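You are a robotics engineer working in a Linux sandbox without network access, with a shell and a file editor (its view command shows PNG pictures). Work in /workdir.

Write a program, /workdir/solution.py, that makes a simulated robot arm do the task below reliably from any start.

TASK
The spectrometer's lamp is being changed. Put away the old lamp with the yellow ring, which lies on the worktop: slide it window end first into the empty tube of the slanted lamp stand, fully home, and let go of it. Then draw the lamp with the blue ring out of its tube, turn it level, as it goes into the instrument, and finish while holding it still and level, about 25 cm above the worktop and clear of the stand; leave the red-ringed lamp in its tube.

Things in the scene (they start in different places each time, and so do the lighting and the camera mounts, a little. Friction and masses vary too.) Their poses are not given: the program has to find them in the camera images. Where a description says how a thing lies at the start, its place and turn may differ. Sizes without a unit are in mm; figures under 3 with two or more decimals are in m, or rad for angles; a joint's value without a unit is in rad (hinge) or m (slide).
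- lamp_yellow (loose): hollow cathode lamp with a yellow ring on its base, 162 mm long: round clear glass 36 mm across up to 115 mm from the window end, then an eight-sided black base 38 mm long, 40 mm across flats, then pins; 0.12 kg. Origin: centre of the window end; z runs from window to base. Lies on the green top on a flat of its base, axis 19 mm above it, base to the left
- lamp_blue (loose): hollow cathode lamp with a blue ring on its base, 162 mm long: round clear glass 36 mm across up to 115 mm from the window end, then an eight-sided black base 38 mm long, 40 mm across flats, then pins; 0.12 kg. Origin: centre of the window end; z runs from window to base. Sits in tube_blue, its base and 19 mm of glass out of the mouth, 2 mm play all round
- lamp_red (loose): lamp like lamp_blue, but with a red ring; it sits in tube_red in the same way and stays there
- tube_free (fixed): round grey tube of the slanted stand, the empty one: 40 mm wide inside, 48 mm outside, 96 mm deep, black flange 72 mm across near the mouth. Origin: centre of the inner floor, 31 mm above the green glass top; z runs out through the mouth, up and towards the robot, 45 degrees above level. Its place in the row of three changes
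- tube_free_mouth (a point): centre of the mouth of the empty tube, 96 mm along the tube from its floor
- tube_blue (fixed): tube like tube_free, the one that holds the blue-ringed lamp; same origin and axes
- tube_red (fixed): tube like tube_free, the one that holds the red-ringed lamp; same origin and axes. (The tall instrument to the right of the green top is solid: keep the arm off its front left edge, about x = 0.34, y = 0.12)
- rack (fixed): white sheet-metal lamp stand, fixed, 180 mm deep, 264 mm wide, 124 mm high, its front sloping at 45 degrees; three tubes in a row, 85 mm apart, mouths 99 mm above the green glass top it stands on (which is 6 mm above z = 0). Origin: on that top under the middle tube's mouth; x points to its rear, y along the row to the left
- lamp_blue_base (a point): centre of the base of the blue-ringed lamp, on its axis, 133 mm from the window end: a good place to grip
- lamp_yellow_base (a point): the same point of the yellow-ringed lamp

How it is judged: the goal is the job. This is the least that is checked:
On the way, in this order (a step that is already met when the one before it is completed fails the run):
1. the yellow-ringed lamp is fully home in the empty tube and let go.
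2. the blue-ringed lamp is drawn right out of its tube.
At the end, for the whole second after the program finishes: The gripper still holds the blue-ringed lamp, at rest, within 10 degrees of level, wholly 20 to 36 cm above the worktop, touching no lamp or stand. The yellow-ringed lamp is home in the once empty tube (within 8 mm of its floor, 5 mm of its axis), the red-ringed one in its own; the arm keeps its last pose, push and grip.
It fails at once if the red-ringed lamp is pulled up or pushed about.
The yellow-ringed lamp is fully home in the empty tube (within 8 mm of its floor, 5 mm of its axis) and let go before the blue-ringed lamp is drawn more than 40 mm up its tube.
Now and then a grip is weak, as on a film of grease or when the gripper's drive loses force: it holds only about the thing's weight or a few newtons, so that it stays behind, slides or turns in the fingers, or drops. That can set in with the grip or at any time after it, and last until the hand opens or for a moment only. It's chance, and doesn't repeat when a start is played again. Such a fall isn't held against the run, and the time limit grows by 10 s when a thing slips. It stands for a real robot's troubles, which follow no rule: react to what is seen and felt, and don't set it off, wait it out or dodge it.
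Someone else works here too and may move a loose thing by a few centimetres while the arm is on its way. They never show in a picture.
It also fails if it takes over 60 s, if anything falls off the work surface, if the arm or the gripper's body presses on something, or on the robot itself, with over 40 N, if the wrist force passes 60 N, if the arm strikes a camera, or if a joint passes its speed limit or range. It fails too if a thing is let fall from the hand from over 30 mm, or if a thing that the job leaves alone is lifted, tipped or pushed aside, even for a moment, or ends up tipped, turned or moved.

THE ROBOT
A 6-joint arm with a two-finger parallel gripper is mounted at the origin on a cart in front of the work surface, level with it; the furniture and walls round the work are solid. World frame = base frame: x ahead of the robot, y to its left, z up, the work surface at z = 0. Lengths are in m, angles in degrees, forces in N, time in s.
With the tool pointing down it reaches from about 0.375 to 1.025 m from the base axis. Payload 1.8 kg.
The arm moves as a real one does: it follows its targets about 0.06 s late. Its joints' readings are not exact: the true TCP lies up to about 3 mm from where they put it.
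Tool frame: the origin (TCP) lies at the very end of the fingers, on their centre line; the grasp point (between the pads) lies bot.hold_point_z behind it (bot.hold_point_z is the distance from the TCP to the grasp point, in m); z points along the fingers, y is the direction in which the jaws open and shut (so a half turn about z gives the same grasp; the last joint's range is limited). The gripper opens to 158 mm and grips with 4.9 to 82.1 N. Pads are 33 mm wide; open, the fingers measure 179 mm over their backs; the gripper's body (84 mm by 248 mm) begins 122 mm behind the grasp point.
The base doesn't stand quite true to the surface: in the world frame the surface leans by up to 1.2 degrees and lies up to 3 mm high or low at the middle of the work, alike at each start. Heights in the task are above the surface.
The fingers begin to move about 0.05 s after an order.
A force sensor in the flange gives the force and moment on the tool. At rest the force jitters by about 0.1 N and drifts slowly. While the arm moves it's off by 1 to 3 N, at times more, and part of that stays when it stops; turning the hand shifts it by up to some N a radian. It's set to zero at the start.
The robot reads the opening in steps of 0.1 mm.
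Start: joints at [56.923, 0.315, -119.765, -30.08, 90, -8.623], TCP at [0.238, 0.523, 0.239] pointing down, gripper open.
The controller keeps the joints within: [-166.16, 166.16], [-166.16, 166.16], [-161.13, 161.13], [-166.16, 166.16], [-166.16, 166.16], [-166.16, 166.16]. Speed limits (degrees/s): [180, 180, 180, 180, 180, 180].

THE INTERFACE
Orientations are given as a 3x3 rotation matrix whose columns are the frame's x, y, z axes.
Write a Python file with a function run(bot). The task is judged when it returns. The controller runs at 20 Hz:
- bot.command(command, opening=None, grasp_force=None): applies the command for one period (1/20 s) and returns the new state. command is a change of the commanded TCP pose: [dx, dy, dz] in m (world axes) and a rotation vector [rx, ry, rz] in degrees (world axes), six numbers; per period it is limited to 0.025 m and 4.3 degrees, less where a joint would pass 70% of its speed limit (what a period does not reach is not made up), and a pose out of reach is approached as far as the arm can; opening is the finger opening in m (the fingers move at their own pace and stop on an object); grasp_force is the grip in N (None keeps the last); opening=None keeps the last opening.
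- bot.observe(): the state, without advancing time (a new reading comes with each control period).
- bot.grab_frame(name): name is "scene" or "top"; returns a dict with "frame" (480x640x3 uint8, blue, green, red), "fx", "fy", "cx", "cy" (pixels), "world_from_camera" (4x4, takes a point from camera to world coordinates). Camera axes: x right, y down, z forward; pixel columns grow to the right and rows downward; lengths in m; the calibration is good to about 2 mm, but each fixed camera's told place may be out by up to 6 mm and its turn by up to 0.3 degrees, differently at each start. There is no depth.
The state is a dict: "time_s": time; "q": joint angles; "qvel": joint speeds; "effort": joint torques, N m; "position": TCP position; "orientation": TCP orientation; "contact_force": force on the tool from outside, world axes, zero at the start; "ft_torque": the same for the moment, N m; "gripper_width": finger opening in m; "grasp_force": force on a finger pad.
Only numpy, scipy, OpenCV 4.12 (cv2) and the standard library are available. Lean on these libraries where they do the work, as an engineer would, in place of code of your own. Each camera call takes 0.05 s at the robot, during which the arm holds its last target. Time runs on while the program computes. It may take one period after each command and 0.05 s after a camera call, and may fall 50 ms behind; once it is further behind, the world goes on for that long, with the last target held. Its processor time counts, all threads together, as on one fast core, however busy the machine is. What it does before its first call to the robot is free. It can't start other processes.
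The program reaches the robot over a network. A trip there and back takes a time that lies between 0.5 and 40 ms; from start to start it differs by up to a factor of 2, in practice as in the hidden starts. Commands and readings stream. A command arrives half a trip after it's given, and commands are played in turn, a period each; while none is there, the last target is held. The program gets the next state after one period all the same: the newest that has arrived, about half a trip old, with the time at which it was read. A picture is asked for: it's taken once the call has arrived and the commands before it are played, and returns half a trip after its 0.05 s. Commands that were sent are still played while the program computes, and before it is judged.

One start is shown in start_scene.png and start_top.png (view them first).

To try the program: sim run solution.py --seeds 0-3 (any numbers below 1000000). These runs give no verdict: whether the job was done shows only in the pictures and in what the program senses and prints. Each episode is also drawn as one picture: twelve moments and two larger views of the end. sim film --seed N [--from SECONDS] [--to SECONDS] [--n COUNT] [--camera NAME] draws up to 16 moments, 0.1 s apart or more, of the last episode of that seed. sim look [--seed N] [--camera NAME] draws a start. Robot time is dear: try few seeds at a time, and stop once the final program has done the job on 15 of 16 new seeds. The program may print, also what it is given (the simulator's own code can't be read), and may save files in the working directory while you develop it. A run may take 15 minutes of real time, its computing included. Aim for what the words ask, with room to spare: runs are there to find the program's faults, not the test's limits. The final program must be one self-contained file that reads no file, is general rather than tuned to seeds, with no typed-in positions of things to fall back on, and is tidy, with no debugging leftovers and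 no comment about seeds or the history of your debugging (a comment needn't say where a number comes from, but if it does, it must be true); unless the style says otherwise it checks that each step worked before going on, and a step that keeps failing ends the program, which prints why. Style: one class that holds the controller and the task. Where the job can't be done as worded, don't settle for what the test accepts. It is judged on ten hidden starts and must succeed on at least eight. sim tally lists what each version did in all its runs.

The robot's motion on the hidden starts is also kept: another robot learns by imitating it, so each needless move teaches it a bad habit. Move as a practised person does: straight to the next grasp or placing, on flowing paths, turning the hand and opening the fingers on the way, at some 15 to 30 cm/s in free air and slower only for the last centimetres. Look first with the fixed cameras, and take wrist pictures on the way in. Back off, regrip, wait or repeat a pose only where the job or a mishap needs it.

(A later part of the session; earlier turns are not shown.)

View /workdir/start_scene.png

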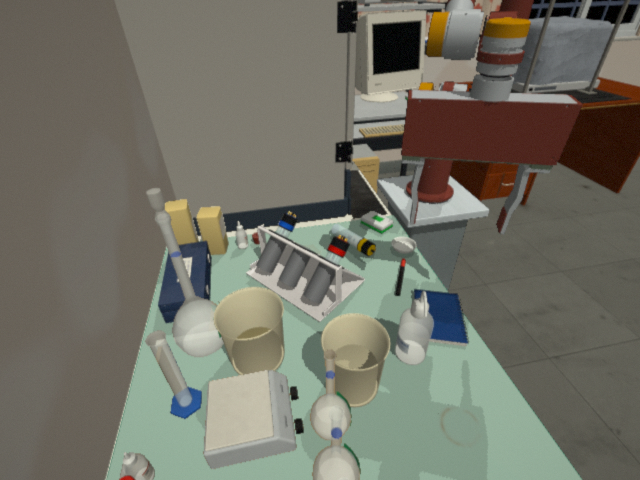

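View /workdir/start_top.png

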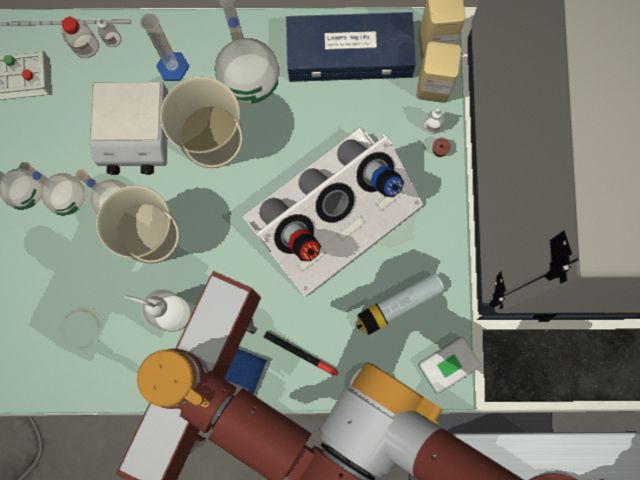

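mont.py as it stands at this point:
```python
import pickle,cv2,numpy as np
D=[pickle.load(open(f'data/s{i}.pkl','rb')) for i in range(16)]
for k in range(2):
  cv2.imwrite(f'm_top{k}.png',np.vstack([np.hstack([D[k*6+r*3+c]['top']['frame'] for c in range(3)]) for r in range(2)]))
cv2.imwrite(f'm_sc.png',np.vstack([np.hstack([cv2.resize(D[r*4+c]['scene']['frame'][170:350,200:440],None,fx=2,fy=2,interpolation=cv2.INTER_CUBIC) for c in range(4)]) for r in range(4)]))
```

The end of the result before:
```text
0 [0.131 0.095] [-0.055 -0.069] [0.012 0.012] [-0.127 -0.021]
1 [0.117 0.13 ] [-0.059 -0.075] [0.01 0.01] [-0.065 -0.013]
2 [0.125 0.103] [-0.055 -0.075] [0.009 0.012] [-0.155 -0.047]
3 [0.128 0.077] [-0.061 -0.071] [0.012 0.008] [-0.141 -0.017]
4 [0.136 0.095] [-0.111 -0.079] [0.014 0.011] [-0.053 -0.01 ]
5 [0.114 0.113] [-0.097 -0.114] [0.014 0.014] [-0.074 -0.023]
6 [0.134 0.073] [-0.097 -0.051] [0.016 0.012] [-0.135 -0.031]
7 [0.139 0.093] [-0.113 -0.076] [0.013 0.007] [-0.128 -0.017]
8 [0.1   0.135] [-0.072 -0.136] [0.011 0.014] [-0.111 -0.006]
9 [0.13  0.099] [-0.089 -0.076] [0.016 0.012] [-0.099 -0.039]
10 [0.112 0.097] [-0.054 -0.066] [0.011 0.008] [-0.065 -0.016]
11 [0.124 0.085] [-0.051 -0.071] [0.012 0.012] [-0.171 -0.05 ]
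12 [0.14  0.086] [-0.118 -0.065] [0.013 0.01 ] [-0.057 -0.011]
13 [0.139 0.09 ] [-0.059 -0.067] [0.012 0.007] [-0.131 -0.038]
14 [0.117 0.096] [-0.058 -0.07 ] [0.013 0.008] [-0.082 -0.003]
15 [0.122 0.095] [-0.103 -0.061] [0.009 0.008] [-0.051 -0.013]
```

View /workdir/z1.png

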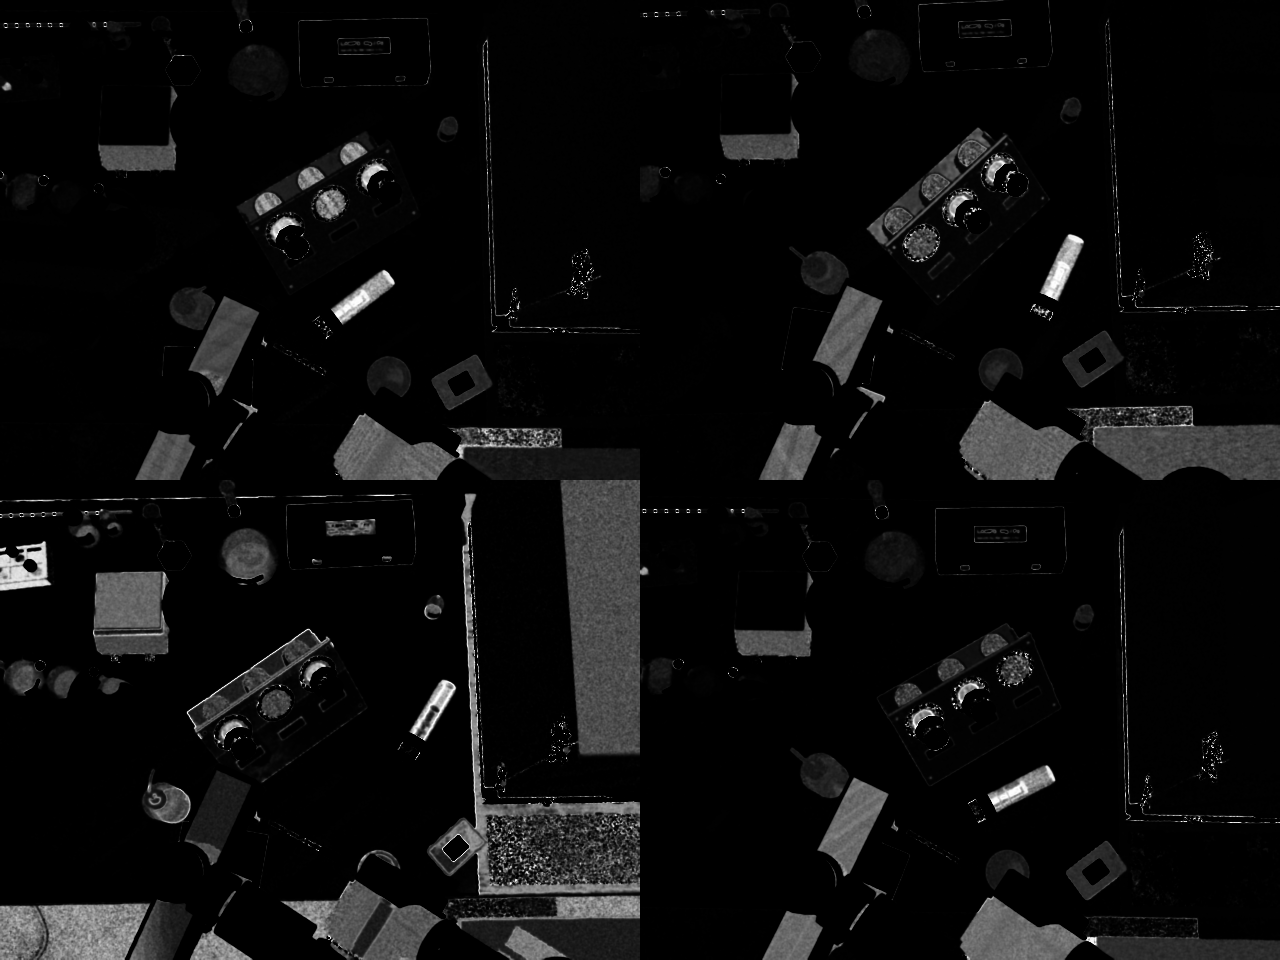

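```bash
cd /workdir; cat > solution.py <<'E'
"""Lamp change: stow the yellow-ringed lamp in the stand, then hold the blue-ringed one level.

Both cameras are registered to the arm by the white back of the gripper and to each other by
the stand. Hand tilts and routes are chosen against a clearance model of arm, stand and
instrument. The lamp goes into its tube under force guard.

Units are m, rad, N and s. A hand pose is (position, orientation) of the TCP. A lamp pose is
(tip, axis): the centre of its window and the direction from there to its base.
"""
from itertools import product

import cv2
import numpy as np
from scipy.interpolate import BSpline
from scipy.optimize import least_squares
from scipy.spatial.transform import Rotation

cv2.setNumThreads(1)
X, Y, Z = np.eye(3)
DEG = np.pi / 180
PERIOD = 0.05

# Arm: link lengths fitted to its own joint and TCP readings.
SHOULDER, UPPER_ARM, FOREARM = 0.3041, 0.45174, 0.42304
WRIST_OFFSET, WRIST_LINK, HAND = 0.08623, 0.19995, 0.30529
JOINT_RANGE = np.array([166, 166, 161, 166, 166, 166]) * DEG
SPEED, TURN_SPEED, JOINT_SPEED, CORNER_ACCEL = 0.28, 78 * DEG, 112 * DEG, 1.0

# Gripper.
PLATE = (0.0235, 0.1181, -0.2472)  # white back plate: half width, half length, tool z
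PAD_HALF, FINGER_THICK = 0.0165, 0.0105
OPENING, GRIP_FORCE, LIGHT_GRIP = 0.058, 45.0, 8.0
HELD_WIDTH = (0.0375, 0.046)

# Lamp: stations are measured from the window.
GLASS_RADIUS, GLASS_LENGTH, BASE_RADIUS = 0.018, 0.115, 0.022
RING_AT, GRIP_AT = 0.124, 0.134
REST_SLOPE = 0.002 / GLASS_LENGTH  # a lying lamp rests on its base and its window's rim
HUE = {"red": 1, "yellow": 27, "blue": 110}

# Stand: its face frame has x up the slope, y along the row and z out of the middle mouth.
MOUTH_HEIGHT, TUBE_PITCH, TUBE_DEPTH, TUBE_RADIUS = 0.099, 0.085, 0.096, 0.024
FLANGE_RADIUS, FLANGE_THICK = 0.0353, 0.002

# Work cell: the green top's plane z = a x + b y + c as calibrated from camera pictures, and
# the top of the instrument's front left edge.
WORKTOP = np.array([-0.008, 0.011, 0.003])
INSTRUMENT = np.array([0.337, 0.12, 0.63])
GLASSWARE_HEIGHT = 0.18

CAMERA_SIGMA = np.tile(np.repeat([0.003, 0.0025], 3), 2)
ATTEMPTS = 4


# ---------------------------------------------------------------- geometry

def unit(v):
    return v / np.linalg.norm(v, axis=-1, keepdims=True)


def rot(vector):
    return cv2.Rodrigues(np.asarray(vector, float))[0]


def rotvec(matrix):
    return Rotation.from_matrix(matrix).as_rotvec()


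def top_z(points):
    """Height of the green top under the points."""
    return points[..., :2] @ WORKTOP[:2] + WORKTOP[2]


def top_frame(x, y, yaw, height):
    """Origin and axes of a frame parallel to the green top, `height` above it."""
    origin = np.array([x, y, top_z(np.array([x, y])) + height])
    return origin, rot([WORKTOP[1], -WORKTOP[0], 0]) @ rot(yaw * Z)


def face_frame(x, y, yaw):
    origin, axes = top_frame(x, y, yaw, MOUTH_HEIGHT)
    return origin, axes @ rot(-45 * DEG * Y)


def lying_lamp(x, y, yaw):
    tip, axes = top_frame(x, y, yaw, GLASS_RADIUS)
    return tip, unit(axes @ [1, 0, REST_SLOPE])


def lamp_axes(axis, side):
    """Frame with x towards the lamp's window and y as near to `side` as can be."""
    down = unit(np.cross(-axis, side))
    return np.column_stack([-axis, np.cross(down, -axis), down])


def grip_orientation(axis, lean, roll):
    """Hand astride a lamp from above, leaning back towards the pins and rolled about the lamp."""
    return lamp_axes(axis, np.cross(Z, axis)) @ rot(roll * X) @ rot(lean * Y)


def arm_posture(p, R):
    """Joint angles, elbow, first wrist joint and the shoulder's axis for a batch of hand poses."""
    def dot(a, b):
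        return (a * b).sum(-1)

    hand = R[:, :, 2]
    knuckle = p - HAND * hand
    q1 = np.arctan2(knuckle[:, 1], knuckle[:, 0]) - np.arcsin(
        np.minimum(WRIST_OFFSET / np.hypot(knuckle[:, 0], knuckle[:, 1]), 1))
    ahead = np.column_stack([np.cos(q1), np.sin(q1), 0 * q1])
    left = np.cross(Z, ahead)
    link = unit(np.cross(hand, left))
    wrist = knuckle - WRIST_LINK * link - WRIST_OFFSET * left
    out, up = dot(wrist, ahead), wrist[:, 2] - SHOULDER
    bend = np.arccos(np.clip((out ** 2 + up ** 2 - UPPER_ARM ** 2 - FOREARM ** 2)
                             / (2 * UPPER_ARM * FOREARM), -1, 1))
    q2 = np.arctan2(out, up) - np.arctan2(FOREARM * np.sin(bend), UPPER_ARM + FOREARM * np.cos(bend))
    q4 = np.arctan2(dot(link, ahead), link[:, 2]) - q2 - bend
    q5 = np.arccos(-dot(hand, left))
    q6 = np.arctan2(-dot(link, R[:, :, 1]), dot(link, R[:, :, 0]))
    elbow = SHOULDER * Z + UPPER_ARM * (np.sin(q2)[:, None] * ahead + np.cos(q2)[:, None] * Z)
    return np.column_stack([q1, q2, -bend, q4, q5, q6]), elbow, wrist, left


def curve(poses):
    """Smooth path with the poses as control points: maps values in 0..1 to batches of poses."""
    last = poses[-1][1]
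    points = np.array([np.r_[p, rotvec(R @ last.T)] for p, R in poses])
    degree = min(2, len(poses) - 1)
    knots = np.r_[[0] * degree, np.linspace(0, 1, len(poses) - degree + 1), [1] * degree]
    spline = BSpline(knots, points, degree)

    def path(u):
        values = spline(u)
        return values[:, :3], Rotation.from_rotvec(values[:, 3:]).as_matrix() @ last
    return path


def travel_times(p, R, speed):
    """Earliest time of arrival at each pose of a sampled path."""
    steps = np.diff(p, axis=0)
    lengths = np.linalg.norm(steps, axis=1) + 1e-9
    swerve = np.linalg.norm(np.gradient(steps / lengths[:, None], axis=0), axis=1)
    turns = np.linalg.norm(rotvec(R[1:] @ R[:-1].transpose(0, 2, 1)), axis=1)
    joints = abs(np.diff(np.unwrap(arm_posture(p, R)[0], axis=0), axis=0)).max(1)
    return np.r_[0, np.cumsum(np.max([lengths / speed, turns / TURN_SPEED, joints / JOINT_SPEED,
                                      np.sqrt(lengths * swerve / CORNER_ACCEL)], axis=0))]


# ---------------------------------------------------------------- pictures

def project(view, points):
    pose = view["world_from_camera"]
    local = (points - pose[:3, 3]) @ pose[:3, :3]
    return local[..., :2] / local[..., 2:] * [view["fx"], view["fy"]] + [view["cx"], view["cy"]]


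def back_project(view, pixel, z):
    pose = view["world_from_camera"]
    ray = pose[:3, :3] @ [(pixel[0] - view["cx"]) / view["fx"], (pixel[1] - view["cy"]) / view["fy"], 1]
    return pose[:3, 3] + ray * (z - pose[2, 3]) / ray[2]


def corrected(view, errors):
    """The view with its camera's share of the mounting errors applied to the told pose."""
    error = errors[:6] if view["name"] == "top" else errors[6:12]
    pose = view["told_pose"].copy()
    pose[:3, 3] += error[:3]
    pose[:3, :3] = rot(error[3:]) @ pose[:3, :3]
    return {**view, "world_from_camera": pose}


def sample(image, pixels):
    flat = pixels.reshape(-1, pixels.shape[-2], 2).astype(np.float32)
    values = cv2.remap(image, flat, None, cv2.INTER_LINEAR, borderMode=cv2.BORDER_REPLICATE)
    return values.reshape(pixels.shape[:-1] + image.shape[2:])


def colour_mask(view, colour):
    hue, saturation, value = cv2.split(cv2.cvtColor(view["frame"], cv2.COLOR_BGR2HSV))
    near = (abs((np.arange(256) - HUE[colour] + 90) % 180 - 90) < 8).astype(np.uint8)
    vivid = (saturation > 120) & (cv2.multiply(saturation, value, scale=1 / 255) > 55)
    return cv2.LUT(hue, near) * vivid


def blobs(mask):
    """Centres of the patches of a mask that are about as large as a lamp's coloured parts."""
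    _, labels = cv2.connectedComponents(cv2.dilate(mask, np.ones((13, 13), np.uint8)))
    rows, columns = np.nonzero(mask)
    owner = labels[rows, columns]
    return [(columns[owner == i].mean(), rows[owner == i].mean())
            for i, area in enumerate(np.bincount(owner)) if 50 < area < 900]


def tint(bgr):
    """Green over red and green over blue, as logarithms: the same in light and in shadow."""
    return np.log((bgr[..., 1:2] + 4) / (bgr[..., ::-2] + 4))


def brightness(bgr):
    return bgr.mean(-1)


def darkness(bgr):
    return -bgr[..., :2].mean(-1)


def greenness(bgr):
    return tint(bgr) @ [120, 280]


def find_edges(view, pieces, outside, feature, reach, slack=1.5, threshold=5):
    """Find where `feature` rises outwards across short model edges.

    `pieces` (n, k, 3) are points along the edges and `outside` (n, 3) marks their outer sides.
    The model as a whole may be `reach` pixels off, and each piece a further `slack`.
    Returns which pieces were found, and their pixels and normals.
    """
    pixels = project(view, pieces)
    middle = pixels.mean(1)
    normals = unit(pixels[:, -1] - pixels[:, 0])[:, ::-1] * [1, -1]
    normals *= np.sign(((project(view, outside) - middle) * normals).sum(1))[:, None]
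    span = int(1.42 * reach + slack + 3)
    steps = np.arange(-span, span + 0.1, 0.25)
    profile = feature(sample(view["image"], pixels[:, :, None] + normals[:, None, None] * steps[:, None]).mean(1))
    rise = cv2.GaussianBlur(profile[:, 4:] - profile[:, :-4], (9, 1), 1.8)
    rise *= ((pixels > 3) & (pixels < np.array(view["frame"].shape[1::-1]) - 4)).all((1, 2))[:, None]
    steps, rows = steps[2:-2], np.arange(len(pieces))

    shifts = np.mgrid[-reach:reach + 0.1:0.5, -reach:reach + 0.1:0.5].reshape(2, -1).T @ normals.T
    votes = np.sqrt(rise.clip(0))[rows, np.rint((shifts - steps[0]) * 4).astype(int)].sum(1)
    peak = np.where(abs(steps - shifts[votes.argmax()][:, None]) <= slack, rise, -np.inf).argmax(1)
    before, at, after = (rise[rows, peak + i] for i in (-1, 0, 1))
    found = (at > threshold) & (at >= before) & (at >= after)
    offset = steps[peak] + 0.125 * (before - after) / np.minimum(before - 2 * at + after, -1e-6)
    return found, (middle + normals * offset[:, None])[found], normals[found]


def edge_errors(view, points, pixels, normals):
    """Weighted distances of model points from their found edges; outliers count for little."""
    error = ((project(view, points) - pixels) * normals).sum(1)
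    return 1.3 * np.sign(error) * np.sqrt(np.log1p((error / 0.5) ** 2))


def cylinder_edges(view, origin, axis, radius, start, end, count):
    side = radius * unit(np.cross(axis, origin - view["world_from_camera"][:3, 3]))
    centres = origin + np.linspace(start, end, 5 * count).reshape(count, 5, 1) * axis
    return (np.vstack([centres + side, centres - side]),
            np.vstack([centres[:, 2] + 2 * side, centres[:, 2] - 2 * side]))


def glass_edges(view, tip, axis):
    """Outline of a lamp's glass: both flanks and, last, the window end."""
    pieces, outside = cylinder_edges(view, tip, axis, GLASS_RADIUS, 0.006, 0.106, 7)
    ray = tip - view["world_from_camera"][:3, 3]
    side = unit(np.cross(axis, ray))
    rim = tip + GLASS_RADIUS * np.sign(ray @ axis) * np.cross(side, axis)
    window = rim + np.linspace(-0.006, 0.006, 5)[:, None] * side
    return np.vstack([pieces, window[None]]), np.vstack([outside, rim - 0.01 * axis])


def flange_edges(free_slot):
    """Outlines of the three flanges in the face frame, where no lamp hides them."""
    pieces, outside = [], []
    for slot in (-1, 0, 1):
        for angle in range(-180, 180, 15) if slot == free_slot else range(-105, 106, 15):
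            arc = (angle + np.array([-5, 0, 5])) * DEG
            spokes = FLANGE_RADIUS * np.column_stack([np.cos(arc), np.sin(arc), 0 * arc])
            centre = slot * TUBE_PITCH * Y - FLANGE_THICK * (abs(angle) < 90) * Z
            pieces.append(centre + spokes)
            outside.append(centre + 2 * spokes[1])
    return np.array(pieces), np.array(outside)


def plate_edges():
    """Outline of both ends of the gripper's white back plate, in the tool frame."""
    width, length, z = PLATE
    pieces, outside = [], []
    for a, b in product((1, -1), repeat=2):
        for run_of_y in np.linspace(0.066, 0.108, 15).reshape(3, 5):
            pieces.append([[a * width, b * y, z] for y in run_of_y])
            outside.append([2 * a * width, b * run_of_y[2], z])
        pieces.append([[a * x, b * length, z] for x in np.linspace(0.001, 0.015, 5)])
        outside.append([a * 0.008, 1.1 * b * length, z])
    return np.array(pieces), np.array(outside)


class LampChange:
    """Controller and task. A step that cannot be done raises RuntimeError with the reason."""

    BODY = np.array(list(product((-0.026, 0, 0.026), np.linspace(-0.124, 0.124, 11), (-0.135, -0.17)))
                    + list(product((-0.026, 0.026), (-0.124, 0.124), (-0.21, -0.247)))
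                    + [(-0.06, -0.02, -0.15), (-0.06, 0.02, -0.15)])
    FINGERS = np.array([(a * PAD_HALF, b * (OPENING / 2 + out), z) for a, b in product((1, -1), repeat=2)
                        for out, z in ((0, 0), (FINGER_THICK, 0), (FINGER_THICK, -0.04), (0.025, -0.085))])

    def __init__(self, bot):
        self.bot = bot
        self.state = bot.observe()
        self.target = self.hand()
        self.calibration = np.zeros(15)  # mounting errors of both cameras, then the stand's x, y, yaw
        self.sightings = []              # edges of stand and gripper that the calibration rests on
        self.slot = {}                   # place of each lamp's tube in the row: -1, 0 or 1
        self.racked = {"red", "blue"}
        self.held = None                 # pose of the held lamp in the tool frame
        self.top_tint = None
        self.free_spot = None            # lamp pose on the top where there is room to lay one down

    # ------------------------------------------------------------ task

    def run(self):
        self.stow_yellow(self.survey())
        self.fetch_blue()

    def stow_yellow(self, lamp):
        self.free_spot = lamp
        self.pick_up("yellow", lamp)
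        self.carry_to_mouth()
        self.insert()
        self.release()
        self.racked.add("yellow")

    def fetch_blue(self):
        self.grip_in_tube("blue")
        self.look("scene")
        self.present(from_tube=True)
        self.rest()
        self.look("scene"), self.look("top")

    def pick_up(self, colour, lamp):
        """Grip a lamp that lies on the top, looking again from just above it."""
        for _ in range(ATTEMPTS):
            p, R = self.plan_pick(lamp, stow=colour == "yellow")
            above = p - 0.055 * R[:, 2], R
            if np.linalg.norm(above[0] - self.target[0]) < 0.012:
                break
            self.glide(self.route(above, -self.target[1][:, 2], -R[:, 2]), opening=OPENING)
            self.rest()
            view = self.look("top")
            lamp = self.find_lying(view, colour, near=lamp)
        self.glide([(p - 0.04 * R[:, 2], R), (p - 0.03 * R[:, 2], R), (p, R)], speed=0.15)
        return self.grip(lamp, slide=np.cross(Z, lamp[1]))

    def carry_to_mouth(self):
        mouth, out = self.mouth("yellow")
        roll = self.plan_insertion(self.held)[1]
        goal = self.holding(self.held, mouth + 0.018 * out, out, roll)
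        self.glide(self.route(goal, -self.target[1][:, 2], out))
        self.rest()
        self.register([self.look("top"), self.look("scene")], reaches=(3,))

    def insert(self):
        """Slide the held lamp from just outside the mouth to the floor of its tube."""
        mouth, out = self.mouth("yellow")
        goal, R = self.holding(self.held, mouth, out, self.plan_insertion(self.held)[1])
        unloaded = self.state["contact_force"]
        speed = 0
        for _ in range(120):
            force = self.state["contact_force"] - unloaded
            push = force @ out
            depth = (goal - self.state["position"]) @ out
            ahead = (goal - self.target[0]) @ out
            if push > (5 if depth < 0.008 else 8 if depth > TUBE_DEPTH - 0.006 else 20) or depth > TUBE_DEPTH + 0.005:
                break
            sideways = force - push * out
            goal = goal + 0.00012 * sideways * max(0, 1 - 2.5 / (np.linalg.norm(sideways) + 1e-9))
            limit = 0.03 if ahead < 0.007 else np.clip(5 * (TUBE_DEPTH - 0.002 - ahead), 0.015, 0.11)
            speed = min(speed + 0.02, limit)
            self.step_towards(goal - (ahead + speed * PERIOD) * out, R, out)
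        return depth

    def grip_in_tube(self, colour, drawn=0.0):
        """Grip a lamp that stands in its tube, `drawn` above the floor."""
        mouth, out = self.mouth(colour)
        lamp = mouth + (drawn - TUBE_DEPTH) * out - 0.001 * self.face()[1][:, 0], out
        p, R = self.plan_tube_grip(lamp)
        self.glide(self.route((p, R), -self.target[1][:, 2], -R[:, 2]), opening=OPENING)
        return self.grip(lamp, slide=R[:, 1])

    def present(self, from_tube):
        """Bring the held blue lamp level, 25 cm above the top, in front of the stand."""
        self.racked.discard("blue")
        leave = self.mouth("blue")[1] if from_tube else -self.target[1][:, 2]
        p, R = self.target
        straight = [(p + 0.09 * leave, R), (p + 0.135 * leave, R)] if from_tube else [(p + 0.15 * leave, R)]
        return self.glide(straight + [self.plan_level_hold(straight)], speed=0.2)

    # ------------------------------------------------------------ hand and arm

    def hand(self):
        return self.state["position"], self.state["orientation"]

    def step(self, p=None, R=None, opening=None, force=None):
        """One control period towards the pose, or holding still."""
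        p, R = self.target if p is None else (p, R)
        change = np.r_[p - self.target[0], rotvec(R @ self.target[1].T) / DEG]
        self.state = self.bot.command(change, opening=opening, grasp_force=force)
        self.target = p, R

    def step_towards(self, p, R, along):
        """One period that goes all the way in direction `along` and eases out any other error."""
        p0, R0 = self.target
        advance = ((p - p0) @ along) * along
        self.step(p0 + advance + 0.4 * (p - p0 - advance), rot(0.4 * rotvec(R @ R0.T)) @ R0)

    def rest(self):
        """Let the arm catch up with its target, and take its reading as the new starting point."""
        for _ in range(8):
            before = self.state["position"]
            self.step()
            if np.linalg.norm(self.state["position"] - before) < 0.0003 and abs(self.state["qvel"]).max() < 1:
                break
        self.target = self.hand()

    def glide(self, poses, speed=SPEED, opening=None):
        """Flow along the control poses. Brakes and returns False on a knock or a lost grip."""
        path = curve([self.target] + poses)
        u = np.linspace(0, 1, 100)
        times = travel_times(*path(u), speed)
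        count = int(np.ceil(times[-1] / PERIOD))
        ramp = np.hanning(10)[1:-1]
        ticks = np.convolve(np.full(count, times[-1] / count), ramp / ramp.sum())
        usual, now, pace = self.state["contact_force"], 0.0, 1.0
        for tick in ticks:
            now += pace * tick
            p, R = path(np.interp([now], times, u))
            self.step(p[0], R[0], opening)
            jolt = self.state["contact_force"] - usual
            usual = usual + 0.15 * jolt
            if np.linalg.norm(jolt) > 14:
                p, R = path(np.interp([now - 2 * tick], times, u))
                self.step(p[0], R[0])
                return False
            if pace < 1 or (self.held and not self.gripping()):
                pace -= 0.25
                if pace <= 0:
                    break
        return pace == 1

    def gripping(self):
        return HELD_WIDTH[0] < self.state["gripper_width"] < HELD_WIDTH[1]

    def grip(self, lamp, slide):
        """Close on a lamp, which the fingers centre by pushing it in direction `slide`."""
        for _ in range(20):
            before = self.state["gripper_width"]
            self.step(opening=0.0, force=GRIP_FORCE)
            if self.state["grasp_force"] > 0.7 * GRIP_FORCE and before - self.state["gripper_width"] < 0.0003:
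                break
        p, R = self.hand()
        base, axis, slide = (lamp[0] + GRIP_AT * lamp[1] - p) @ R, lamp[1] @ R, slide @ R
        base, axis = base - slide * base[1] / slide[1], unit(axis - slide * axis[1] / slide[1])
        self.held = base - GRIP_AT * axis, axis
        return self.gripping()

    def release(self):
        self.held = None
        for _ in range(20):
            self.step(opening=OPENING)
            if self.state["gripper_width"] > OPENING - 0.006:
                return
        raise RuntimeError("the fingers do not open")

    # ------------------------------------------------------------ planning

    def face(self):
        return face_frame(*self.calibration[12:])

    def mouth(self, colour):
        """Centre of the mouth of a lamp's tube, and the direction out of it."""
        origin, axes = self.face()
        return origin + self.slot[colour] * TUBE_PITCH * axes[:, 1], axes[:, 2]

    @staticmethod
    def holding(held, tip, axis, roll):
        """The hand pose that puts a held lamp at the given pose."""
        R = grip_orientation(axis, 0, roll) @ lamp_axes(held[1], Y).T
        return tip - R @ held[0], R

    def stand_distance(self, points):
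        """Distance of points from the stand, its lamps and the glassware to the left of it."""
        origin, axes = self.face()
        slope, row, out = np.moveaxis((points - origin) @ axes, -1, 0)
        height = points[..., 2] - top_z(points)
        distances = [np.maximum(np.maximum(out, abs(row) - 0.132), height - 0.124),
                     np.maximum(0.18 - row, height - GLASSWARE_HEIGHT)]
        for colour in self.racked:
            radial = np.hypot(slope + 0.002, row - self.slot[colour] * TUBE_PITCH) - BASE_RADIUS
            axial = out - 0.062
            distances.append(np.where((radial > 0) & (axial > 0), np.hypot(radial, axial), np.maximum(radial, axial)))
        return np.min(distances, axis=0)

    def crowding(self, p, R, held=None):
        """For a batch of hand poses: 0 with room to spare all round, 1 or more when touching."""
        def placed(points):
            return p[:, None] + points @ R.transpose(0, 2, 1)

        def instrument_distance(points):
            beyond = (points - INSTRUMENT) * [-1, 1, 1]
            return np.linalg.norm(beyond.clip(0), axis=-1) + beyond.max(-1).clip(None, 0)

        q, elbow, wrist, left = arm_posture(p, R)
        turn = np.linspace(0, 2 * np.pi, 12, endpoint=False)[:, None]
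        housing = (wrist - 0.046 * left)[:, None] + 0.05 * (np.cos(turn) * np.cross(left, Z)[:, None] + np.sin(turn) * Z)
        body, fingers = placed(self.BODY), placed(self.FINGERS)
        gaps = [(instrument_distance(np.linspace(elbow, wrist, 20, axis=1)) - 0.04, 0.035),
                (instrument_distance(housing), 0.035),
                (instrument_distance(body), 0.03),
                (np.linalg.norm(body[..., :2], axis=-1) - 0.17, 0.03),
                (self.stand_distance(body), 0.02),
                (self.stand_distance(fingers), 0.006),
                (JOINT_RANGE - abs(q), 6 * DEG)]
        if held:
            lamp = placed(held[0] + np.linspace(GLASS_RADIUS, GLASS_LENGTH, 6)[:, None] * held[1])
            gaps += [(self.stand_distance(lamp) - GLASS_RADIUS, 0.018),
                     (instrument_distance(lamp) - GLASS_RADIUS, 0.015),
                     (lamp[..., 2] - top_z(lamp) - GLASS_RADIUS + 0.004, 0.003)]
        return sum((1 - gap.min(1) / margin).clip(0) ** 2 for gap, margin in gaps)

    def stroke_crowding(self, poses, stroke):
        """Worst crowding of each pose as it is shifted along the stroke."""
        p, R = (np.array(part) for part in zip(*poses))
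        return np.max([self.crowding(p + share * stroke, R) for share in (0, 0.5, 1)], axis=0)

    def plan_insertion(self, held):
        """Cost and roll about the tube of the best way to insert a lamp held like this."""
        mouth, out = self.mouth("yellow")
        rolls = np.arange(-45, 1, 7.5) * DEG
        poses = [self.holding(held, mouth - TUBE_DEPTH * out, out, roll) for roll in rolls]
        costs = self.stroke_crowding(poses, 0.14 * out) + 0.1 * rolls ** 2
        return costs.min(), rolls[costs.argmin()]

    def plan_pick(self, lamp, stow):
        """Best hand pose on a lying lamp; with `stow`, one that also suits the insertion."""
        base = lamp[0] + GRIP_AT * lamp[1]
        poses, costs = [], []
        for lean in np.array([-5, 0, 6, 13, 20, 27, 35]) * DEG:
            axis = -rot(lean * Y)[0]
            later = self.plan_insertion((-GRIP_AT * axis - self.bot.hold_point_z * Z, axis))[0] if stow else 0
            for roll in np.arange(-12, 17, 4) * DEG:
                R = grip_orientation(lamp[1], lean, roll)
                fingers = base + self.FINGERS @ R.T
                bite = min(self.bot.hold_point_z, ((fingers[:, 2] - top_z(fingers)).min() - 0.004) / -R[2, 2])
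                poses.append((base + bite * R[:, 2], R))
                costs.append(later + max(0, 1 - bite / 0.009) ** 2 + 0.3 * (lean - 20 * DEG) ** 2 + roll ** 2)
        return self.cheapest(poses, costs + self.stroke_crowding(poses, 0.04 * Z), "grip the lamp where it lies")

    def plan_tube_grip(self, lamp):
        """Best hand pose on two flats of a lamp in its tube, with room to draw it out."""
        poses, costs = [], []
        for lean, roll in product(np.arange(0, 61, 7.5) * DEG, (0, -45 * DEG)):
            R = grip_orientation(lamp[1], lean, roll)
            poses.append((lamp[0] + GRIP_AT * lamp[1] + self.bot.hold_point_z * R[:, 2], R))
            costs.append(0.2 * (lean - 30 * DEG) ** 2 + 0.05 * abs(roll)
                         + 0.03 * np.linalg.norm(rotvec(R @ self.target[1].T)))
        return self.cheapest(poses, costs + self.stroke_crowding(poses, 0.12 * lamp[1]), "grip the lamp in its tube")

    def plan_level_hold(self, approach):
        """Nearest roomy hand pose after the `approach` poses with the lamp level, 25 cm up."""
        p, R = approach[-1]
        axis = unit(R @ self.held[1] * [1, 1, 0])
        base = p + R @ (self.held[0] + GRIP_AT * self.held[1]) + 0.02 * axis
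        base[2] = top_z(base) + 0.255
        row = self.face()[1][:, 1]
        poses = [self.holding(self.held, base + shift * row - GRIP_AT * turned, turned, roll * DEG)
                 for turned in (axis, rot(-25 * DEG * Z) @ axis) for shift in (0, 0.05) for roll in (0, -18, -35)]
        return min(poses, key=lambda pose: self.route_cost(approach + [pose]))

    @staticmethod
    def cheapest(poses, costs, purpose):
        if costs.min() > 2:
            raise RuntimeError(f"there is no room to {purpose}")
        return poses[costs.argmin()]

    def route_cost(self, poses):
        p, R = curve([self.target] + poses)(np.linspace(0, 1, 28))
        crowding = self.crowding(p, R, self.held)
        return travel_times(p, R, SPEED)[-1] + 20 * (crowding.max() + crowding.mean())

    def route(self, goal, leave, enter):
        """Control poses of a quick, roomy route that sets off along `leave` and comes in from `enter`."""
        (p0, R0), (p1, R1) = self.target, goal
        if self.held:
            partly = rot(0.3 * rotvec(R1 @ R0.T)) @ R0
            routes = [[(p0 + 0.4 * lift * leave, R0), (p0 + lift * Z + back * enter * [1, 1, 0], partly),
                       (p1 + lead * enter, R1), (p1 + 0.3 * lead * enter, R1), goal]
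                      for lift, back, lead in product((0.15, 0.22), (0, 0.05), (0.04, 0.08, 0.12))]
        elif self.stand_distance(p0) < 0.03 or self.stand_distance(p1) < 0.01:
            routes = [[(p0 + 0.4 * lift * leave, R0), (p0 + lift * leave, R0),
                       (p1 + lead * enter, R1), (p1 + 0.4 * lead * enter, R1), goal]
                      for lift, lead in product((0.055, 0.075, 0.1), repeat=2)]
        else:
            span = np.linalg.norm(p1 - p0)
            routes = [[(p1 + share * span * way, R1), goal] for share in (0.15, 0.35, 0.6) for way in (enter, Z)]
        return min(routes, key=self.route_cost)

    # ------------------------------------------------------------ seeing

    def look(self, name):
        view = self.bot.grab_frame(name)
        self.state = self.bot.observe()
        view = {**view, "name": name, "told_pose": view["world_from_camera"], "hand": self.hand(),
                "image": view["frame"].astype(np.float32)}
        return corrected(view, self.calibration)

    def survey(self):
        """Find the stand, calibrate the cameras and return the pose of the yellow lamp."""
        top, scene = self.look("top"), self.look("scene")
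        self.guess_stand(top)
        for reach in (5, 1):
            origin, axes = self.face()
            pieces, outside = (origin + part @ axes.T for part in flange_edges(self.slot["yellow"]))
            self.sightings = []
            if self.sight(top, pieces, outside, brightness, reach, on_stand=True) < 30:
                raise RuntimeError("the stand's flanges cannot be made out")
            self.calibrate()
        origin, axes = self.face()
        tubes = [cylinder_edges(scene, origin + slot * TUBE_PITCH * axes[:, 1], axes[:, 2], TUBE_RADIUS, -0.092, -0.02, 4)
                 for slot in (-1, 0, 1)]
        self.sight(scene, *map(np.vstack, zip(*tubes)), brightness, 7, on_stand=True)
        self.register([top, scene], reaches=(10,))

        top = corrected(top, self.calibration)
        origin, axes = top_frame(*self.calibration[12:], 0)
        apron = origin + np.mgrid[-0.25:-0.11:0.01, -0.12:0.12:0.01, 0:1].reshape(3, -1).T @ axes.T
        self.top_tint = np.median(tint(sample(top["image"], project(top, apron))), axis=0)
        return self.find_lying(top, "yellow")

    def guess_stand(self, view):
        """Rough pose of the stand: a red and a blue lamp in a row with an empty black flange."""
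        blues, reds = ([back_project(view, pixel, 0.135) for pixel in blobs(colour_mask(view, colour))]
                       for colour in ("blue", "red"))
        arc = np.linspace(0, 2 * np.pi, 24)
        flange = 0.03 * np.column_stack([np.cos(arc), np.sin(arc), 0 * arc])
        guesses = []
        for blue, red, b, r in product(blues, reds, (-1, 0, 1), (-1, 0, 1)):
            if b == r or abs(np.linalg.norm(blue - red) - TUBE_PITCH * abs(b - r)) > 0.015:
                continue
            row = unit(blue - red) * np.sign(b - r)
            rear = np.cross(row, Z)
            centre = (blue + red - TUBE_PITCH * (b + r) * row) / 2 + 0.026 * rear
            if rear @ centre > 0:
                pose = centre[0], centre[1], np.arctan2(rear[1], rear[0])
                origin, axes = face_frame(*pose)
                dark, light = (sample(view["image"], project(view, origin + (ring - (b + r) * TUBE_PITCH * Y) @ axes.T)).mean()
                               for ring in (flange, 1.45 * flange))
                guesses.append((dark - light, pose, b, r))
        if not guesses:
            raise RuntimeError("the stand with the red and blue lamps is not in sight")
        _, self.calibration[12:], b, r = min(guesses)
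        self.slot = {"blue": b, "red": r, "yellow": -b - r}

    def sight(self, view, pieces, outside, feature, reach, on_stand):
        """Add the edges found for a model to the sightings; returns how many there are."""
        found, pixels, normals = find_edges(corrected(view, self.calibration), pieces, outside, feature, reach,
                                            slack=2, threshold=5 if on_stand else 15)
        points = pieces[found].mean(1)
        if on_stand:
            origin, axes = self.face()
            points = (points - origin) @ axes
        self.sightings.append({"view": view, "on_stand": on_stand, "weight": 1.0, "edges": (points, pixels, normals)})
        return found.sum()

    def register(self, views, reaches):
        """Tie the cameras to the arm by the gripper as seen now; earlier poses then count less."""
        for sighting in self.sightings:
            if not sighting["on_stand"]:
                sighting["weight"] *= 0.3
        for view in views:
            p, R = view["hand"]
            if -R[:, 2] @ unit(view["world_from_camera"][:3, 3] - p - PLATE[2] * R[:, 2]) > 0.15:
                self.sight(view, *(p + part @ R.T for part in plate_edges()), darkness, reaches[0], on_stand=False)
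        self.calibrate()

    def calibrate(self):
        def errors(calibration):
            origin, axes = face_frame(*calibration[12:])
            parts = [calibration[:12] / CAMERA_SIGMA]
            for sighting in self.sightings:
                points, pixels, normals = sighting["edges"]
                points = origin + points @ axes.T if sighting["on_stand"] else points
                parts.append(sighting["weight"] * edge_errors(corrected(sighting["view"], calibration), points, pixels, normals))
            return np.concatenate(parts)
        self.calibration = least_squares(errors, self.calibration, x_scale=0.003, ftol=1e-3, max_nfev=15).x

    @staticmethod
    def hidden(view):
        """Mask of what the gripper and the wrist cover in a view."""
        p, R = view["hand"]
        _, elbow, wrist, left = (part[0] for part in arm_posture(p[None], R[None]))
        mask = np.zeros(view["frame"].shape[:2], np.uint8)
        boxes = [product((-0.028, 0.028), (-0.124, 0.124), (-0.133, -0.25))]
        boxes += [product((-0.02, 0.02), (side * 0.02, side * 0.045), (0, -0.133)) for side in (1, -1)]
        for box in boxes:
            corners = project(view, p + np.array(list(box)) @ R.T).astype(np.int32)
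            cv2.fillConvexPoly(mask, cv2.convexHull(corners), 1)
        joints = np.array([elbow, wrist, wrist + WRIST_OFFSET * left, p - HAND * R[:, 2]])
        thickness = 0.1 * view["fx"] / np.linalg.norm(wrist - view["world_from_camera"][:3, 3])
        cv2.polylines(mask, [project(view, joints).astype(np.int32)], False, 1, int(thickness))
        return mask

    def find_lying(self, view, colour, near=None):
        """Pose of a lamp on the top as the top camera sees it, `near` a former pose or anywhere; or None."""
        shift = tint(cv2.GaussianBlur(view["image"], (0, 0), 0.8)) - self.top_tint
        glass = cv2.inRange(shift, (-0.15, -0.18), (-0.02, -0.035)) > 0
        ring, hidden = colour_mask(view, colour), self.hidden(view)
        evidence = (2 * np.dstack([glass, ring]).astype(np.float32) - 1) * (1 - hidden)[..., None]
        if near:
            centres = [near[0] + RING_AT * near[1]]
            yaws, reach = np.arctan2(near[1][1], near[1][0]) + np.arange(-48, 49, 4) * DEG, 36
        else:
            centres = [back_project(view, pixel, 0.03) for pixel in blobs(ring * (1 - hidden))]
            yaws, reach = np.arange(0, 360, 5) * DEG, 8

        cell, tip_column, axis_row = 0.002, 6, 14
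        template = np.zeros((2 * axis_row + 1, 72, 2), np.float32)
        template[:, :62, 0] = -0.5
        template[axis_row - 9:axis_row + 10, tip_column:62, 0] = 1
        template[axis_row - 8:axis_row + 9, 66:71, 1] = 3
        template /= abs(template).sum()
        size = template.shape[1] + 2 * reach, template.shape[0] + 2 * reach
        corners = np.float32([[0, 0], [size[0], 0], size, [0, size[1]]])
        ring_cell = np.array([tip_column + RING_AT / cell, axis_row]) + reach
        best_score, guess = 0.3, None
        for centre, yaw in product(centres, yaws):
            origin, axes = top_frame(*centre[:2], yaw, GLASS_RADIUS)
            pixels = project(view, origin + cell * (corners - ring_cell) @ axes[:, :2].T)
            patch = cv2.warpPerspective(evidence, cv2.getPerspectiveTransform(np.float32(pixels), corners), size)
            _, score, _, where = cv2.minMaxLoc(cv2.matchTemplate(patch, template, cv2.TM_CCORR))
            if score > best_score:
                tip = origin + cell * (np.add(where, (tip_column, axis_row)) - ring_cell) @ axes[:, :2].T
                best_score, guess = score, np.r_[tip[:2], yaw]
        if guess is None:
            return None

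        pose = guess
        for slack in (3, 1.5):
            pieces, outside = glass_edges(view, *lying_lamp(*pose))
            clear = ~sample(hidden, project(view, pieces)).any(1)
            found, *edges = find_edges(view, pieces[clear], outside[clear], greenness, 0, slack)

            def errors(trial):
                points = glass_edges(view, *lying_lamp(*trial))[0][clear][found].mean(1)
                return np.r_[edge_errors(view, points, *edges), (trial - guess) / [0.004, 0.004, 0.05]]
            pose = least_squares(errors, pose, x_scale=[0.001, 0.001, 0.01], ftol=1e-3, max_nfev=10).x
        return lying_lamp(*pose)


def run(bot):
    try:
        LampChange(bot).run()
    except RuntimeError as reason:
        print(f"Stopped: {reason}.")
E
cat > harness.txt <<'E'

import pickle as _pk, time as _t, traceback as _tb
def run(bot):
    np.set_printoptions(precision=4,suppress=True,linewidth=200)
    L=dict(steps=[],views=[],ev=[]);c=LampChange(bot)
    def wrap(n,show):
        f=getattr(c,n)
        def g(*a,**k):
            t0=c.state['time_s'];c0=_t.process_time();r=f(*a,**k)
            if n=='step':L['steps'].append((c.target,c.state))
            elif n=='look':L['views'].append({**{k:v for k,v in r.items() if k!='image'},'held':c.held,'t':c.state['time_s']})
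            else:
                L['ev'].append((n,t0,c.state['time_s'],r,c.calibration.copy(),c.held,_t.process_time()-c0))
                if show:print('%5.2f-%5.2f'%(t0,c.state['time_s']),n,r,'w=%.1f'%(c.state['gripper_width']*1e3))
            return r
        setattr(c,n,g)
    for n in 'step look route plan_pick plan_tube_grip plan_level_hold register glide rest grip release survey'.split():wrap(n,False)
    for n in 'find_lying pick_up carry_to_mouth insert push_in grip_in_tube present find_held depth_in_tube lay_down search check_held'.split():
        if hasattr(c,n):wrap(n,True)
    #INJECT
    try:c.run()
    except RuntimeError as e:print('STOPPED',e)
    except Exception:print(_tb.format_exc())
    finally:
        print(c.slot);L.update(slot=c.slot,cal=c.calibration,tint=c.top_tint);_pk.dump(L,open('data/last.pkl','wb'))
E
cat > go.sh <<'E'
#!/bin/bash
# usage: [INJ=file] [TAG=x] go.sh seeds...
if [ -n "$INJ" ]; then sed "/#INJECT/r $INJ" harness.txt | cat solution.py - > dev.py; else cat solution.py harness.txt > dev.py; fi
for s in "$@"; do sim run dev.py --seeds $s | grep -v '^1 run'; mv data/last.pkl data/r$TAG$s.pkl; done
E
chmod +x go.sh
cat > off.py <<'E'
import pickle,time,numpy as np
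from solution import *
np.set_printoptions(precision=3,suppress=True,linewidth=200)
class B:
    hold_point_z=.0115
    def __init__(s,i):s.d=pickle.load(open(f'data/s{i}.pkl','rb'))
    def observe(s):return s.d['s']
    def grab_frame(s,n):return s.d[n]
def info(c,r):
    p,R=curve([c.target]+r)(np.linspace(0,1,100));o='[%.1fs %.2f]'%(travel_times(p,R,SPEED)[-1],c.crowding(p,R,c.held).max());c.target=r[-1];return o
ang=lambda ax,R:Rotation.from_matrix(grip_orientation(ax,0,0).T@R).as_euler('XYZ',degrees=True)[1::-1].round()
for i in range(16):
    c=LampChange(B(i));t=time.process_time();l=c.survey();t1=time.process_time()-t
    p,R=c.plan_pick(l,True);o=[i,'%.2f'%t1,c.slot['yellow'],c.slot['blue'],l[0][:2],ang(l[1],R),'bite %.1f'%((p-l[0]-GRIP_AT*l[1])@R[:,2]*1e3)]
    o+=[info(c,c.route((p-.055*R[:,2],R),Z,-R[:,2])),info(c,[(p,R)])]
    c.held=(l[0]-p)@R,l[1]@R;m,out=c.mouth('yellow');cost,roll=c.plan_insertion(c.held)
    o+=[round(roll/DEG),info(c,c.route(c.holding(c.held,m+.018*out,out,roll),-R[:,2],out))]
    g=c.holding(c.held,m-.096*out,out,roll);c.held=None;o+=[info(c,[g])];c.racked.add('yellow')
    m,out=c.mouth('blue');l=m-.096*out,out;p,R=c.plan_tube_grip(l);o+=[ang(out,R),info(c,c.route((p,R),-g[1][:,2],-R[:,2]))]
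    c.held=(l[0]-p)@R,l[1]@R;c.racked.discard('blue');st=[(p+.09*out,R),(p+.135*out,R)];f=c.plan_level_hold(st);c.held=None;o+=[info(c,st+[f]),f[0],'%.2f'%(time.process_time()-t)]
    print(*o)
E
OMP_NUM_THREADS=1 python3 off.py
```

```text
0 0.15 0 1 [0.43  0.285] [0. 8.] bite 10.7 [1.7s 0.75] [0.2s 0.03] -7 [1.8s 0.06] [0.4s 0.00] [23. -0.] [0.8s 0.00] [1.0s 0.00] [0.378 0.383 0.249] 0.27
1 0.13 1 -1 [0.467 0.183] [13.  0.] bite 11.5 [1.5s 0.00] [0.2s 0.00] 0 [1.8s 0.47] [0.4s 0.00] [ 38. -45.] [1.2s 1.33] [1.1s 0.00] [0.436 0.25  0.25 ] 0.25
2 0.12 1 0 [0.47  0.217] [6. 0.] bite 11.5 [1.6s 0.01] [0.2s 0.01] 0 [1.7s 1.34] [0.4s 0.00] [ 52. -45.] [1.4s 0.13] [1.1s 0.01] [0.441 0.24  0.251] 0.24
3 0.12 -1 0 [0.42  0.153] [0. 4.] bite 11.5 [1.9s 0.00] [0.2s 0.00] -15 [2.3s 5.09] [0.4s 0.00] [15. -0.] [0.8s 0.00] [1.0s 0.00] [0.385 0.304 0.248] 0.24
4 0.11 1 -1 [0.45  0.274] [ 0. -0.] bite 11.5 [1.7s 0.37] [0.2s 0.00] 0 [1.7s 0.06] [0.4s 0.12] [ 38. -45.] [1.3s 1.33] [1.1s 0.00] [0.491 0.233 0.249] 0.24
5 0.12 0 1 [0.55  0.162] [35. -0.] bite 8.3 [1.4s 0.00] [0.2s 0.00] 0 [1.7s 0.06] [0.4s 0.00] [30.  0.] [0.8s 0.00] [1.1s 0.00] [0.348 0.448 0.251] 0.24
6 0.11 0 -1 [0.381 0.213] [0. 8.] bite 10.6 [1.8s 0.00] [0.2s 0.00] -7 [1.8s 1.10] [0.4s 0.00] [ 38. -45.] [1.2s 1.33] [1.1s 0.00] [0.424 0.245 0.25 ] 0.23
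7 0.11 -1 0 [0.399 0.236] [-5.  4.] bite 11.5 [1.7s 0.00] [0.2s 0.00] -22 [1.8s 0.45] [0.4s 0.08] [ 53. -45.] [1.5s 0.13] [1.1s 0.01] [0.427 0.281 0.252] 0.23
8 0.12 0 -1 [0.418 0.199] [20.  0.] bite 11.4 [1.6s 0.37] [0.2s 0.36] -7 [1.6s 0.06] [0.4s 0.00] [ 38. -45.] [1.0s 1.33] [1.1s 0.00] [0.47  0.226 0.249] 0.24
9 0.12 1 -1 [0.49  0.191] [ 6. 12.] bite 6.8 [1.8s 0.00] [0.2s 0.05] 0 [2.1s 3.33] [0.4s 0.00] [ 38. -45.] [1.3s 1.33] [1.1s 0.00] [0.487 0.241 0.249] 0.25
10 0.12 0 -1 [0.431 0.203] [20. -0.] bite 11.4 [1.5s 0.02] [0.2s 0.00] 0 [1.5s 0.00] [0.4s 0.00] [ 38. -45.] [1.1s 1.33] [1.1s 0.00] [0.406 0.343 0.251] 0.24
11 0.12 -1 1 [0.417 0.239] [6. 8.] bite 9.5 [1.8s 0.00] [0.2s 0.01] -30 [1.9s 0.01] [0.4s 0.00] [30.  0.] [1.0s 0.00] [1.1s 0.00] [0.372 0.374 0.249] 0.24
Traceback (most recent call last):
  File "/workdir/off.py", line 14, in <module>
    p,R=c.plan_pick(l,True);o=[i,'%.2f'%t1,c.slot['yellow'],c.slot['blue'],l[0][:2],ang(l[1],R),'bite %.1f'%((p-l[0]-GRIP_AT*l[1])@R[:,2]*1e3)]
        ~~~~~~~~~~~^^^^^^^^
  File "/workdir/solution.py", line 546, in plan_pick
    return self.cheapest(poses, costs + self.stroke_crowding(poses, 0.04 * Z), "grip the lamp where it lies")
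           ~~~~~~~~~~~~~^^^^^^^^^^^^^^^^^^^^^^^^^^^^^^^^^^^^^^^^^^^^^^^^^^^^^^^^^^^^^^^^^^^^^^^^^^^^^^^^^^^^^
  File "/workdir/solution.py", line 572, in cheapest
    raise RuntimeError(f"there is no room to {purpose}")
RuntimeError: there is no room to grip the lamp where it lies
```

```bash
cd /workdir; python3 - <<'E'
s=open('solution.py').read()
s=s.replace("np.maximum(0.18 - row, height - GLASSWARE_HEIGHT)]","np.maximum(np.maximum(0.18 - row, GLASSWARE_Y - points[..., 1]), height - GLASSWARE_HEIGHT)]")
s=s.replace("GLASSWARE_HEIGHT = 0.18","GLASSWARE_Y, GLASSWARE_HEIGHT = 0.55, 0.18  # keep-out zone to the left of the stand")
s=s.replace("(FINGER_THICK, -0.04), (0.025, -0.085))])","(FINGER_THICK, -0.02), (FINGER_THICK, -0.04),\n                                       (0.017, -0.06), (0.017, -0.085), (0.017, -0.11))])")
s=s.replace('''            routes = [[(p0 + 0.4 * lift * leave, R0), (p0 + lift * leave, R0),
                       (p1 + lead * enter, R1), (p1 + 0.4 * lead * enter, R1), goal]
                      for lift, lead in product((0.055, 0.075, 0.1), repeat=2)]''','''            out = self.face()[1][:, 2]
            routes = [[(p0 + 0.4 * lift * away, R0), (p0 + lift * away, R0),
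                       (p1 + lead * way, R1), (p1 + 0.4 * lead * way, R1), goal]
                      for lift, lead in product((0.055, 0.075, 0.1), repeat=2)
                      for away, way in ((leave, enter), (unit(leave + out), unit(enter + 3 * out)))]''')
s=s.replace("product((0.15, 0.22), (0, 0.05), (0.04, 0.08, 0.12))","product((0.15, 0.21, 0.27), (0, 0.06), (0.04, 0.09, 0.14))")
open('solution.py','w').write(s)
o=open('off.py').read()
o=o.replace("from solution import *","exec(open('solution.py').read().replace('        return sum((1 - gap','        self.gaps=gaps\\n        return sum((1 - gap'))")
o=o.replace("c.target=r[-1];return o","c.target=r[-1];return o+''.join('{%d:%d@%d}'%(k,g.min()*1e3,g.min(1).argmin()) for k,(g,m) in enumerate(c.gaps) if g.min()<.7*m)")
open('off.py','w').write(o)
E
OMP_NUM_THREADS=1 python3 off.py
```

```text
0 0.15 0 1 [0.43  0.285] [20.  0.] bite 11.5 [1.7s 0.01] [0.2s 0.06] -15 [1.8s 0.03] [0.4s 0.00] [30.  0.] [0.8s 0.00] [1.1s 0.00] [0.379 0.384 0.249] 0.31
1 0.13 1 -1 [0.467 0.183] [13.  0.] bite 11.5 [1.3s 0.00] [0.2s 0.00] 0 [2.0s 0.41]{1:12@46}{2:11@29} [0.4s 0.00] [ 53. -45.] [1.4s 0.26]{1:20@99} [1.1s 0.33]{1:14@14} [0.438 0.252 0.252] 0.28
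2 0.12 1 0 [0.47  0.217] [20. -0.] bite 11.4 [1.4s 0.00] [0.2s 0.00] -7 [1.6s 0.00] [0.4s 0.00] [ 52. -45.] [1.2s 0.07] [1.1s 0.07] [0.441 0.24  0.251] 0.27
3 0.12 -1 0 [0.42  0.153] [0. 4.] bite 11.5 [1.9s 0.00] [0.2s 0.00] -15 [2.3s 4.96]{0:-21@36}{1:-20@34} [0.4s 0.00] [15. -0.] [0.8s 0.00] [1.0s 0.00] [0.385 0.304 0.248] 0.27
4 0.12 1 -1 [0.45  0.274] [20.  0.] bite 11.5 [1.6s 0.00] [0.2s 0.00] 0 [1.6s 0.00] [0.4s 0.00] [ 53. -45.] [1.3s 0.23]{1:22@99} [1.1s 0.23]{1:19@50} [0.467 0.277 0.252] 0.26
5 0.12 0 1 [0.55  0.162] [35. -0.] bite 8.3 [1.4s 0.00] [0.2s 0.00] 0 [1.9s 0.05] [0.4s 0.00] [30.  0.] [0.8s 0.00] [1.1s 0.00] [0.348 0.448 0.251] 0.26
6 0.11 0 -1 [0.381 0.213] [6. 8.] bite 9.4 [1.7s 0.00] [0.2s 0.00] -7 [1.8s 0.42]{0:21@50}{1:16@49} [0.4s 0.00] [ 53. -45.] [1.4s 0.28]{1:19@99} [1.1s 0.28]{1:17@11} [0.426 0.247 0.252] 0.26
7 0.11 -1 0 [0.399 0.236] [13.  4.] bite 10.3 [1.6s 0.00] [0.2s 0.00] -30 [1.8s 0.00] [0.4s 0.00] [ 60. -45.] [1.2s 0.00] [1.1s 0.00] [0.427 0.282 0.253] 0.26
8 0.12 0 -1 [0.418 0.199] [20.  0.] bite 11.4 [1.5s 0.00] [0.2s 0.00] -7 [1.6s 0.00] [0.4s 0.00] [ 53. -45.] [1.2s 0.11] [1.1s 0.14]{1:21@21} [0.44  0.266 0.252] 0.28
9 0.12 1 -1 [0.49  0.191] [ 6. 12.] bite 6.8 [1.8s 0.00] [0.2s 0.05] 0 [2.3s 3.30]{0:-8@44}{1:-15@38} [0.4s 0.00] [ 53. -45.] [1.4s 0.10] [1.1s 0.10] [0.488 0.242 0.251] 0.27
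10 0.12 0 -1 [0.431 0.203] [20. -0.] bite 11.4 [1.5s 0.00] [0.2s 0.00] 0 [1.5s 0.00] [0.4s 0.00] [ 60. -45.] [1.3s 0.00] [1.1s 0.00] [0.434 0.3   0.253] 0.27
11 0.11 -1 1 [0.417 0.239] [6. 8.] bite 9.5 [1.7s 0.00] [0.2s 0.01] -30 [1.9s 0.01] [0.4s 0.00] [30.  0.] [1.0s 0.00] [1.1s 0.00] [0.372 0.374 0.249] 0.26
12 0.12 1 -1 [0.436 0.294] [13.  0.] bite 11.5 [1.5s 0.00] [0.2s 0.00] 0 [1.5s 0.00] [0.4s 0.00] [ 53. -45.] [1.4s 0.88]{0:13@99}{1:12@99} [1.1s 1.11]{0:11@7}{1:2@32} [0.47  0.25  0.251] 0.26
13 0.12 1 0 [0.437 0.319] [ 6. -0.] bite 11.5 [1.7s 0.00] [0.2s 0.00] 0 [1.7s 0.00] [0.4s 0.00] [ 60. -45.] [1.4s 0.00] [1.1s 0.00] [0.471 0.306 0.253] 0.26
Traceback (most recent call last):
  File "/workdir/off.py", line 19, in <module>
    m,out=c.mouth('blue');l=m-.096*out,out;p,R=c.plan_tube_grip(l);o+=[ang(out,R),info(c,c.route((p,R),-g[1][:,2],-R[:,2]))]
                                               ~~~~~~~~~~~~~~~~^^^
  File "<string>", line 558, in plan_tube_grip
  File "<string>", line 574, in cheapest
RuntimeError: there is no room to grip the lamp in its tube
```

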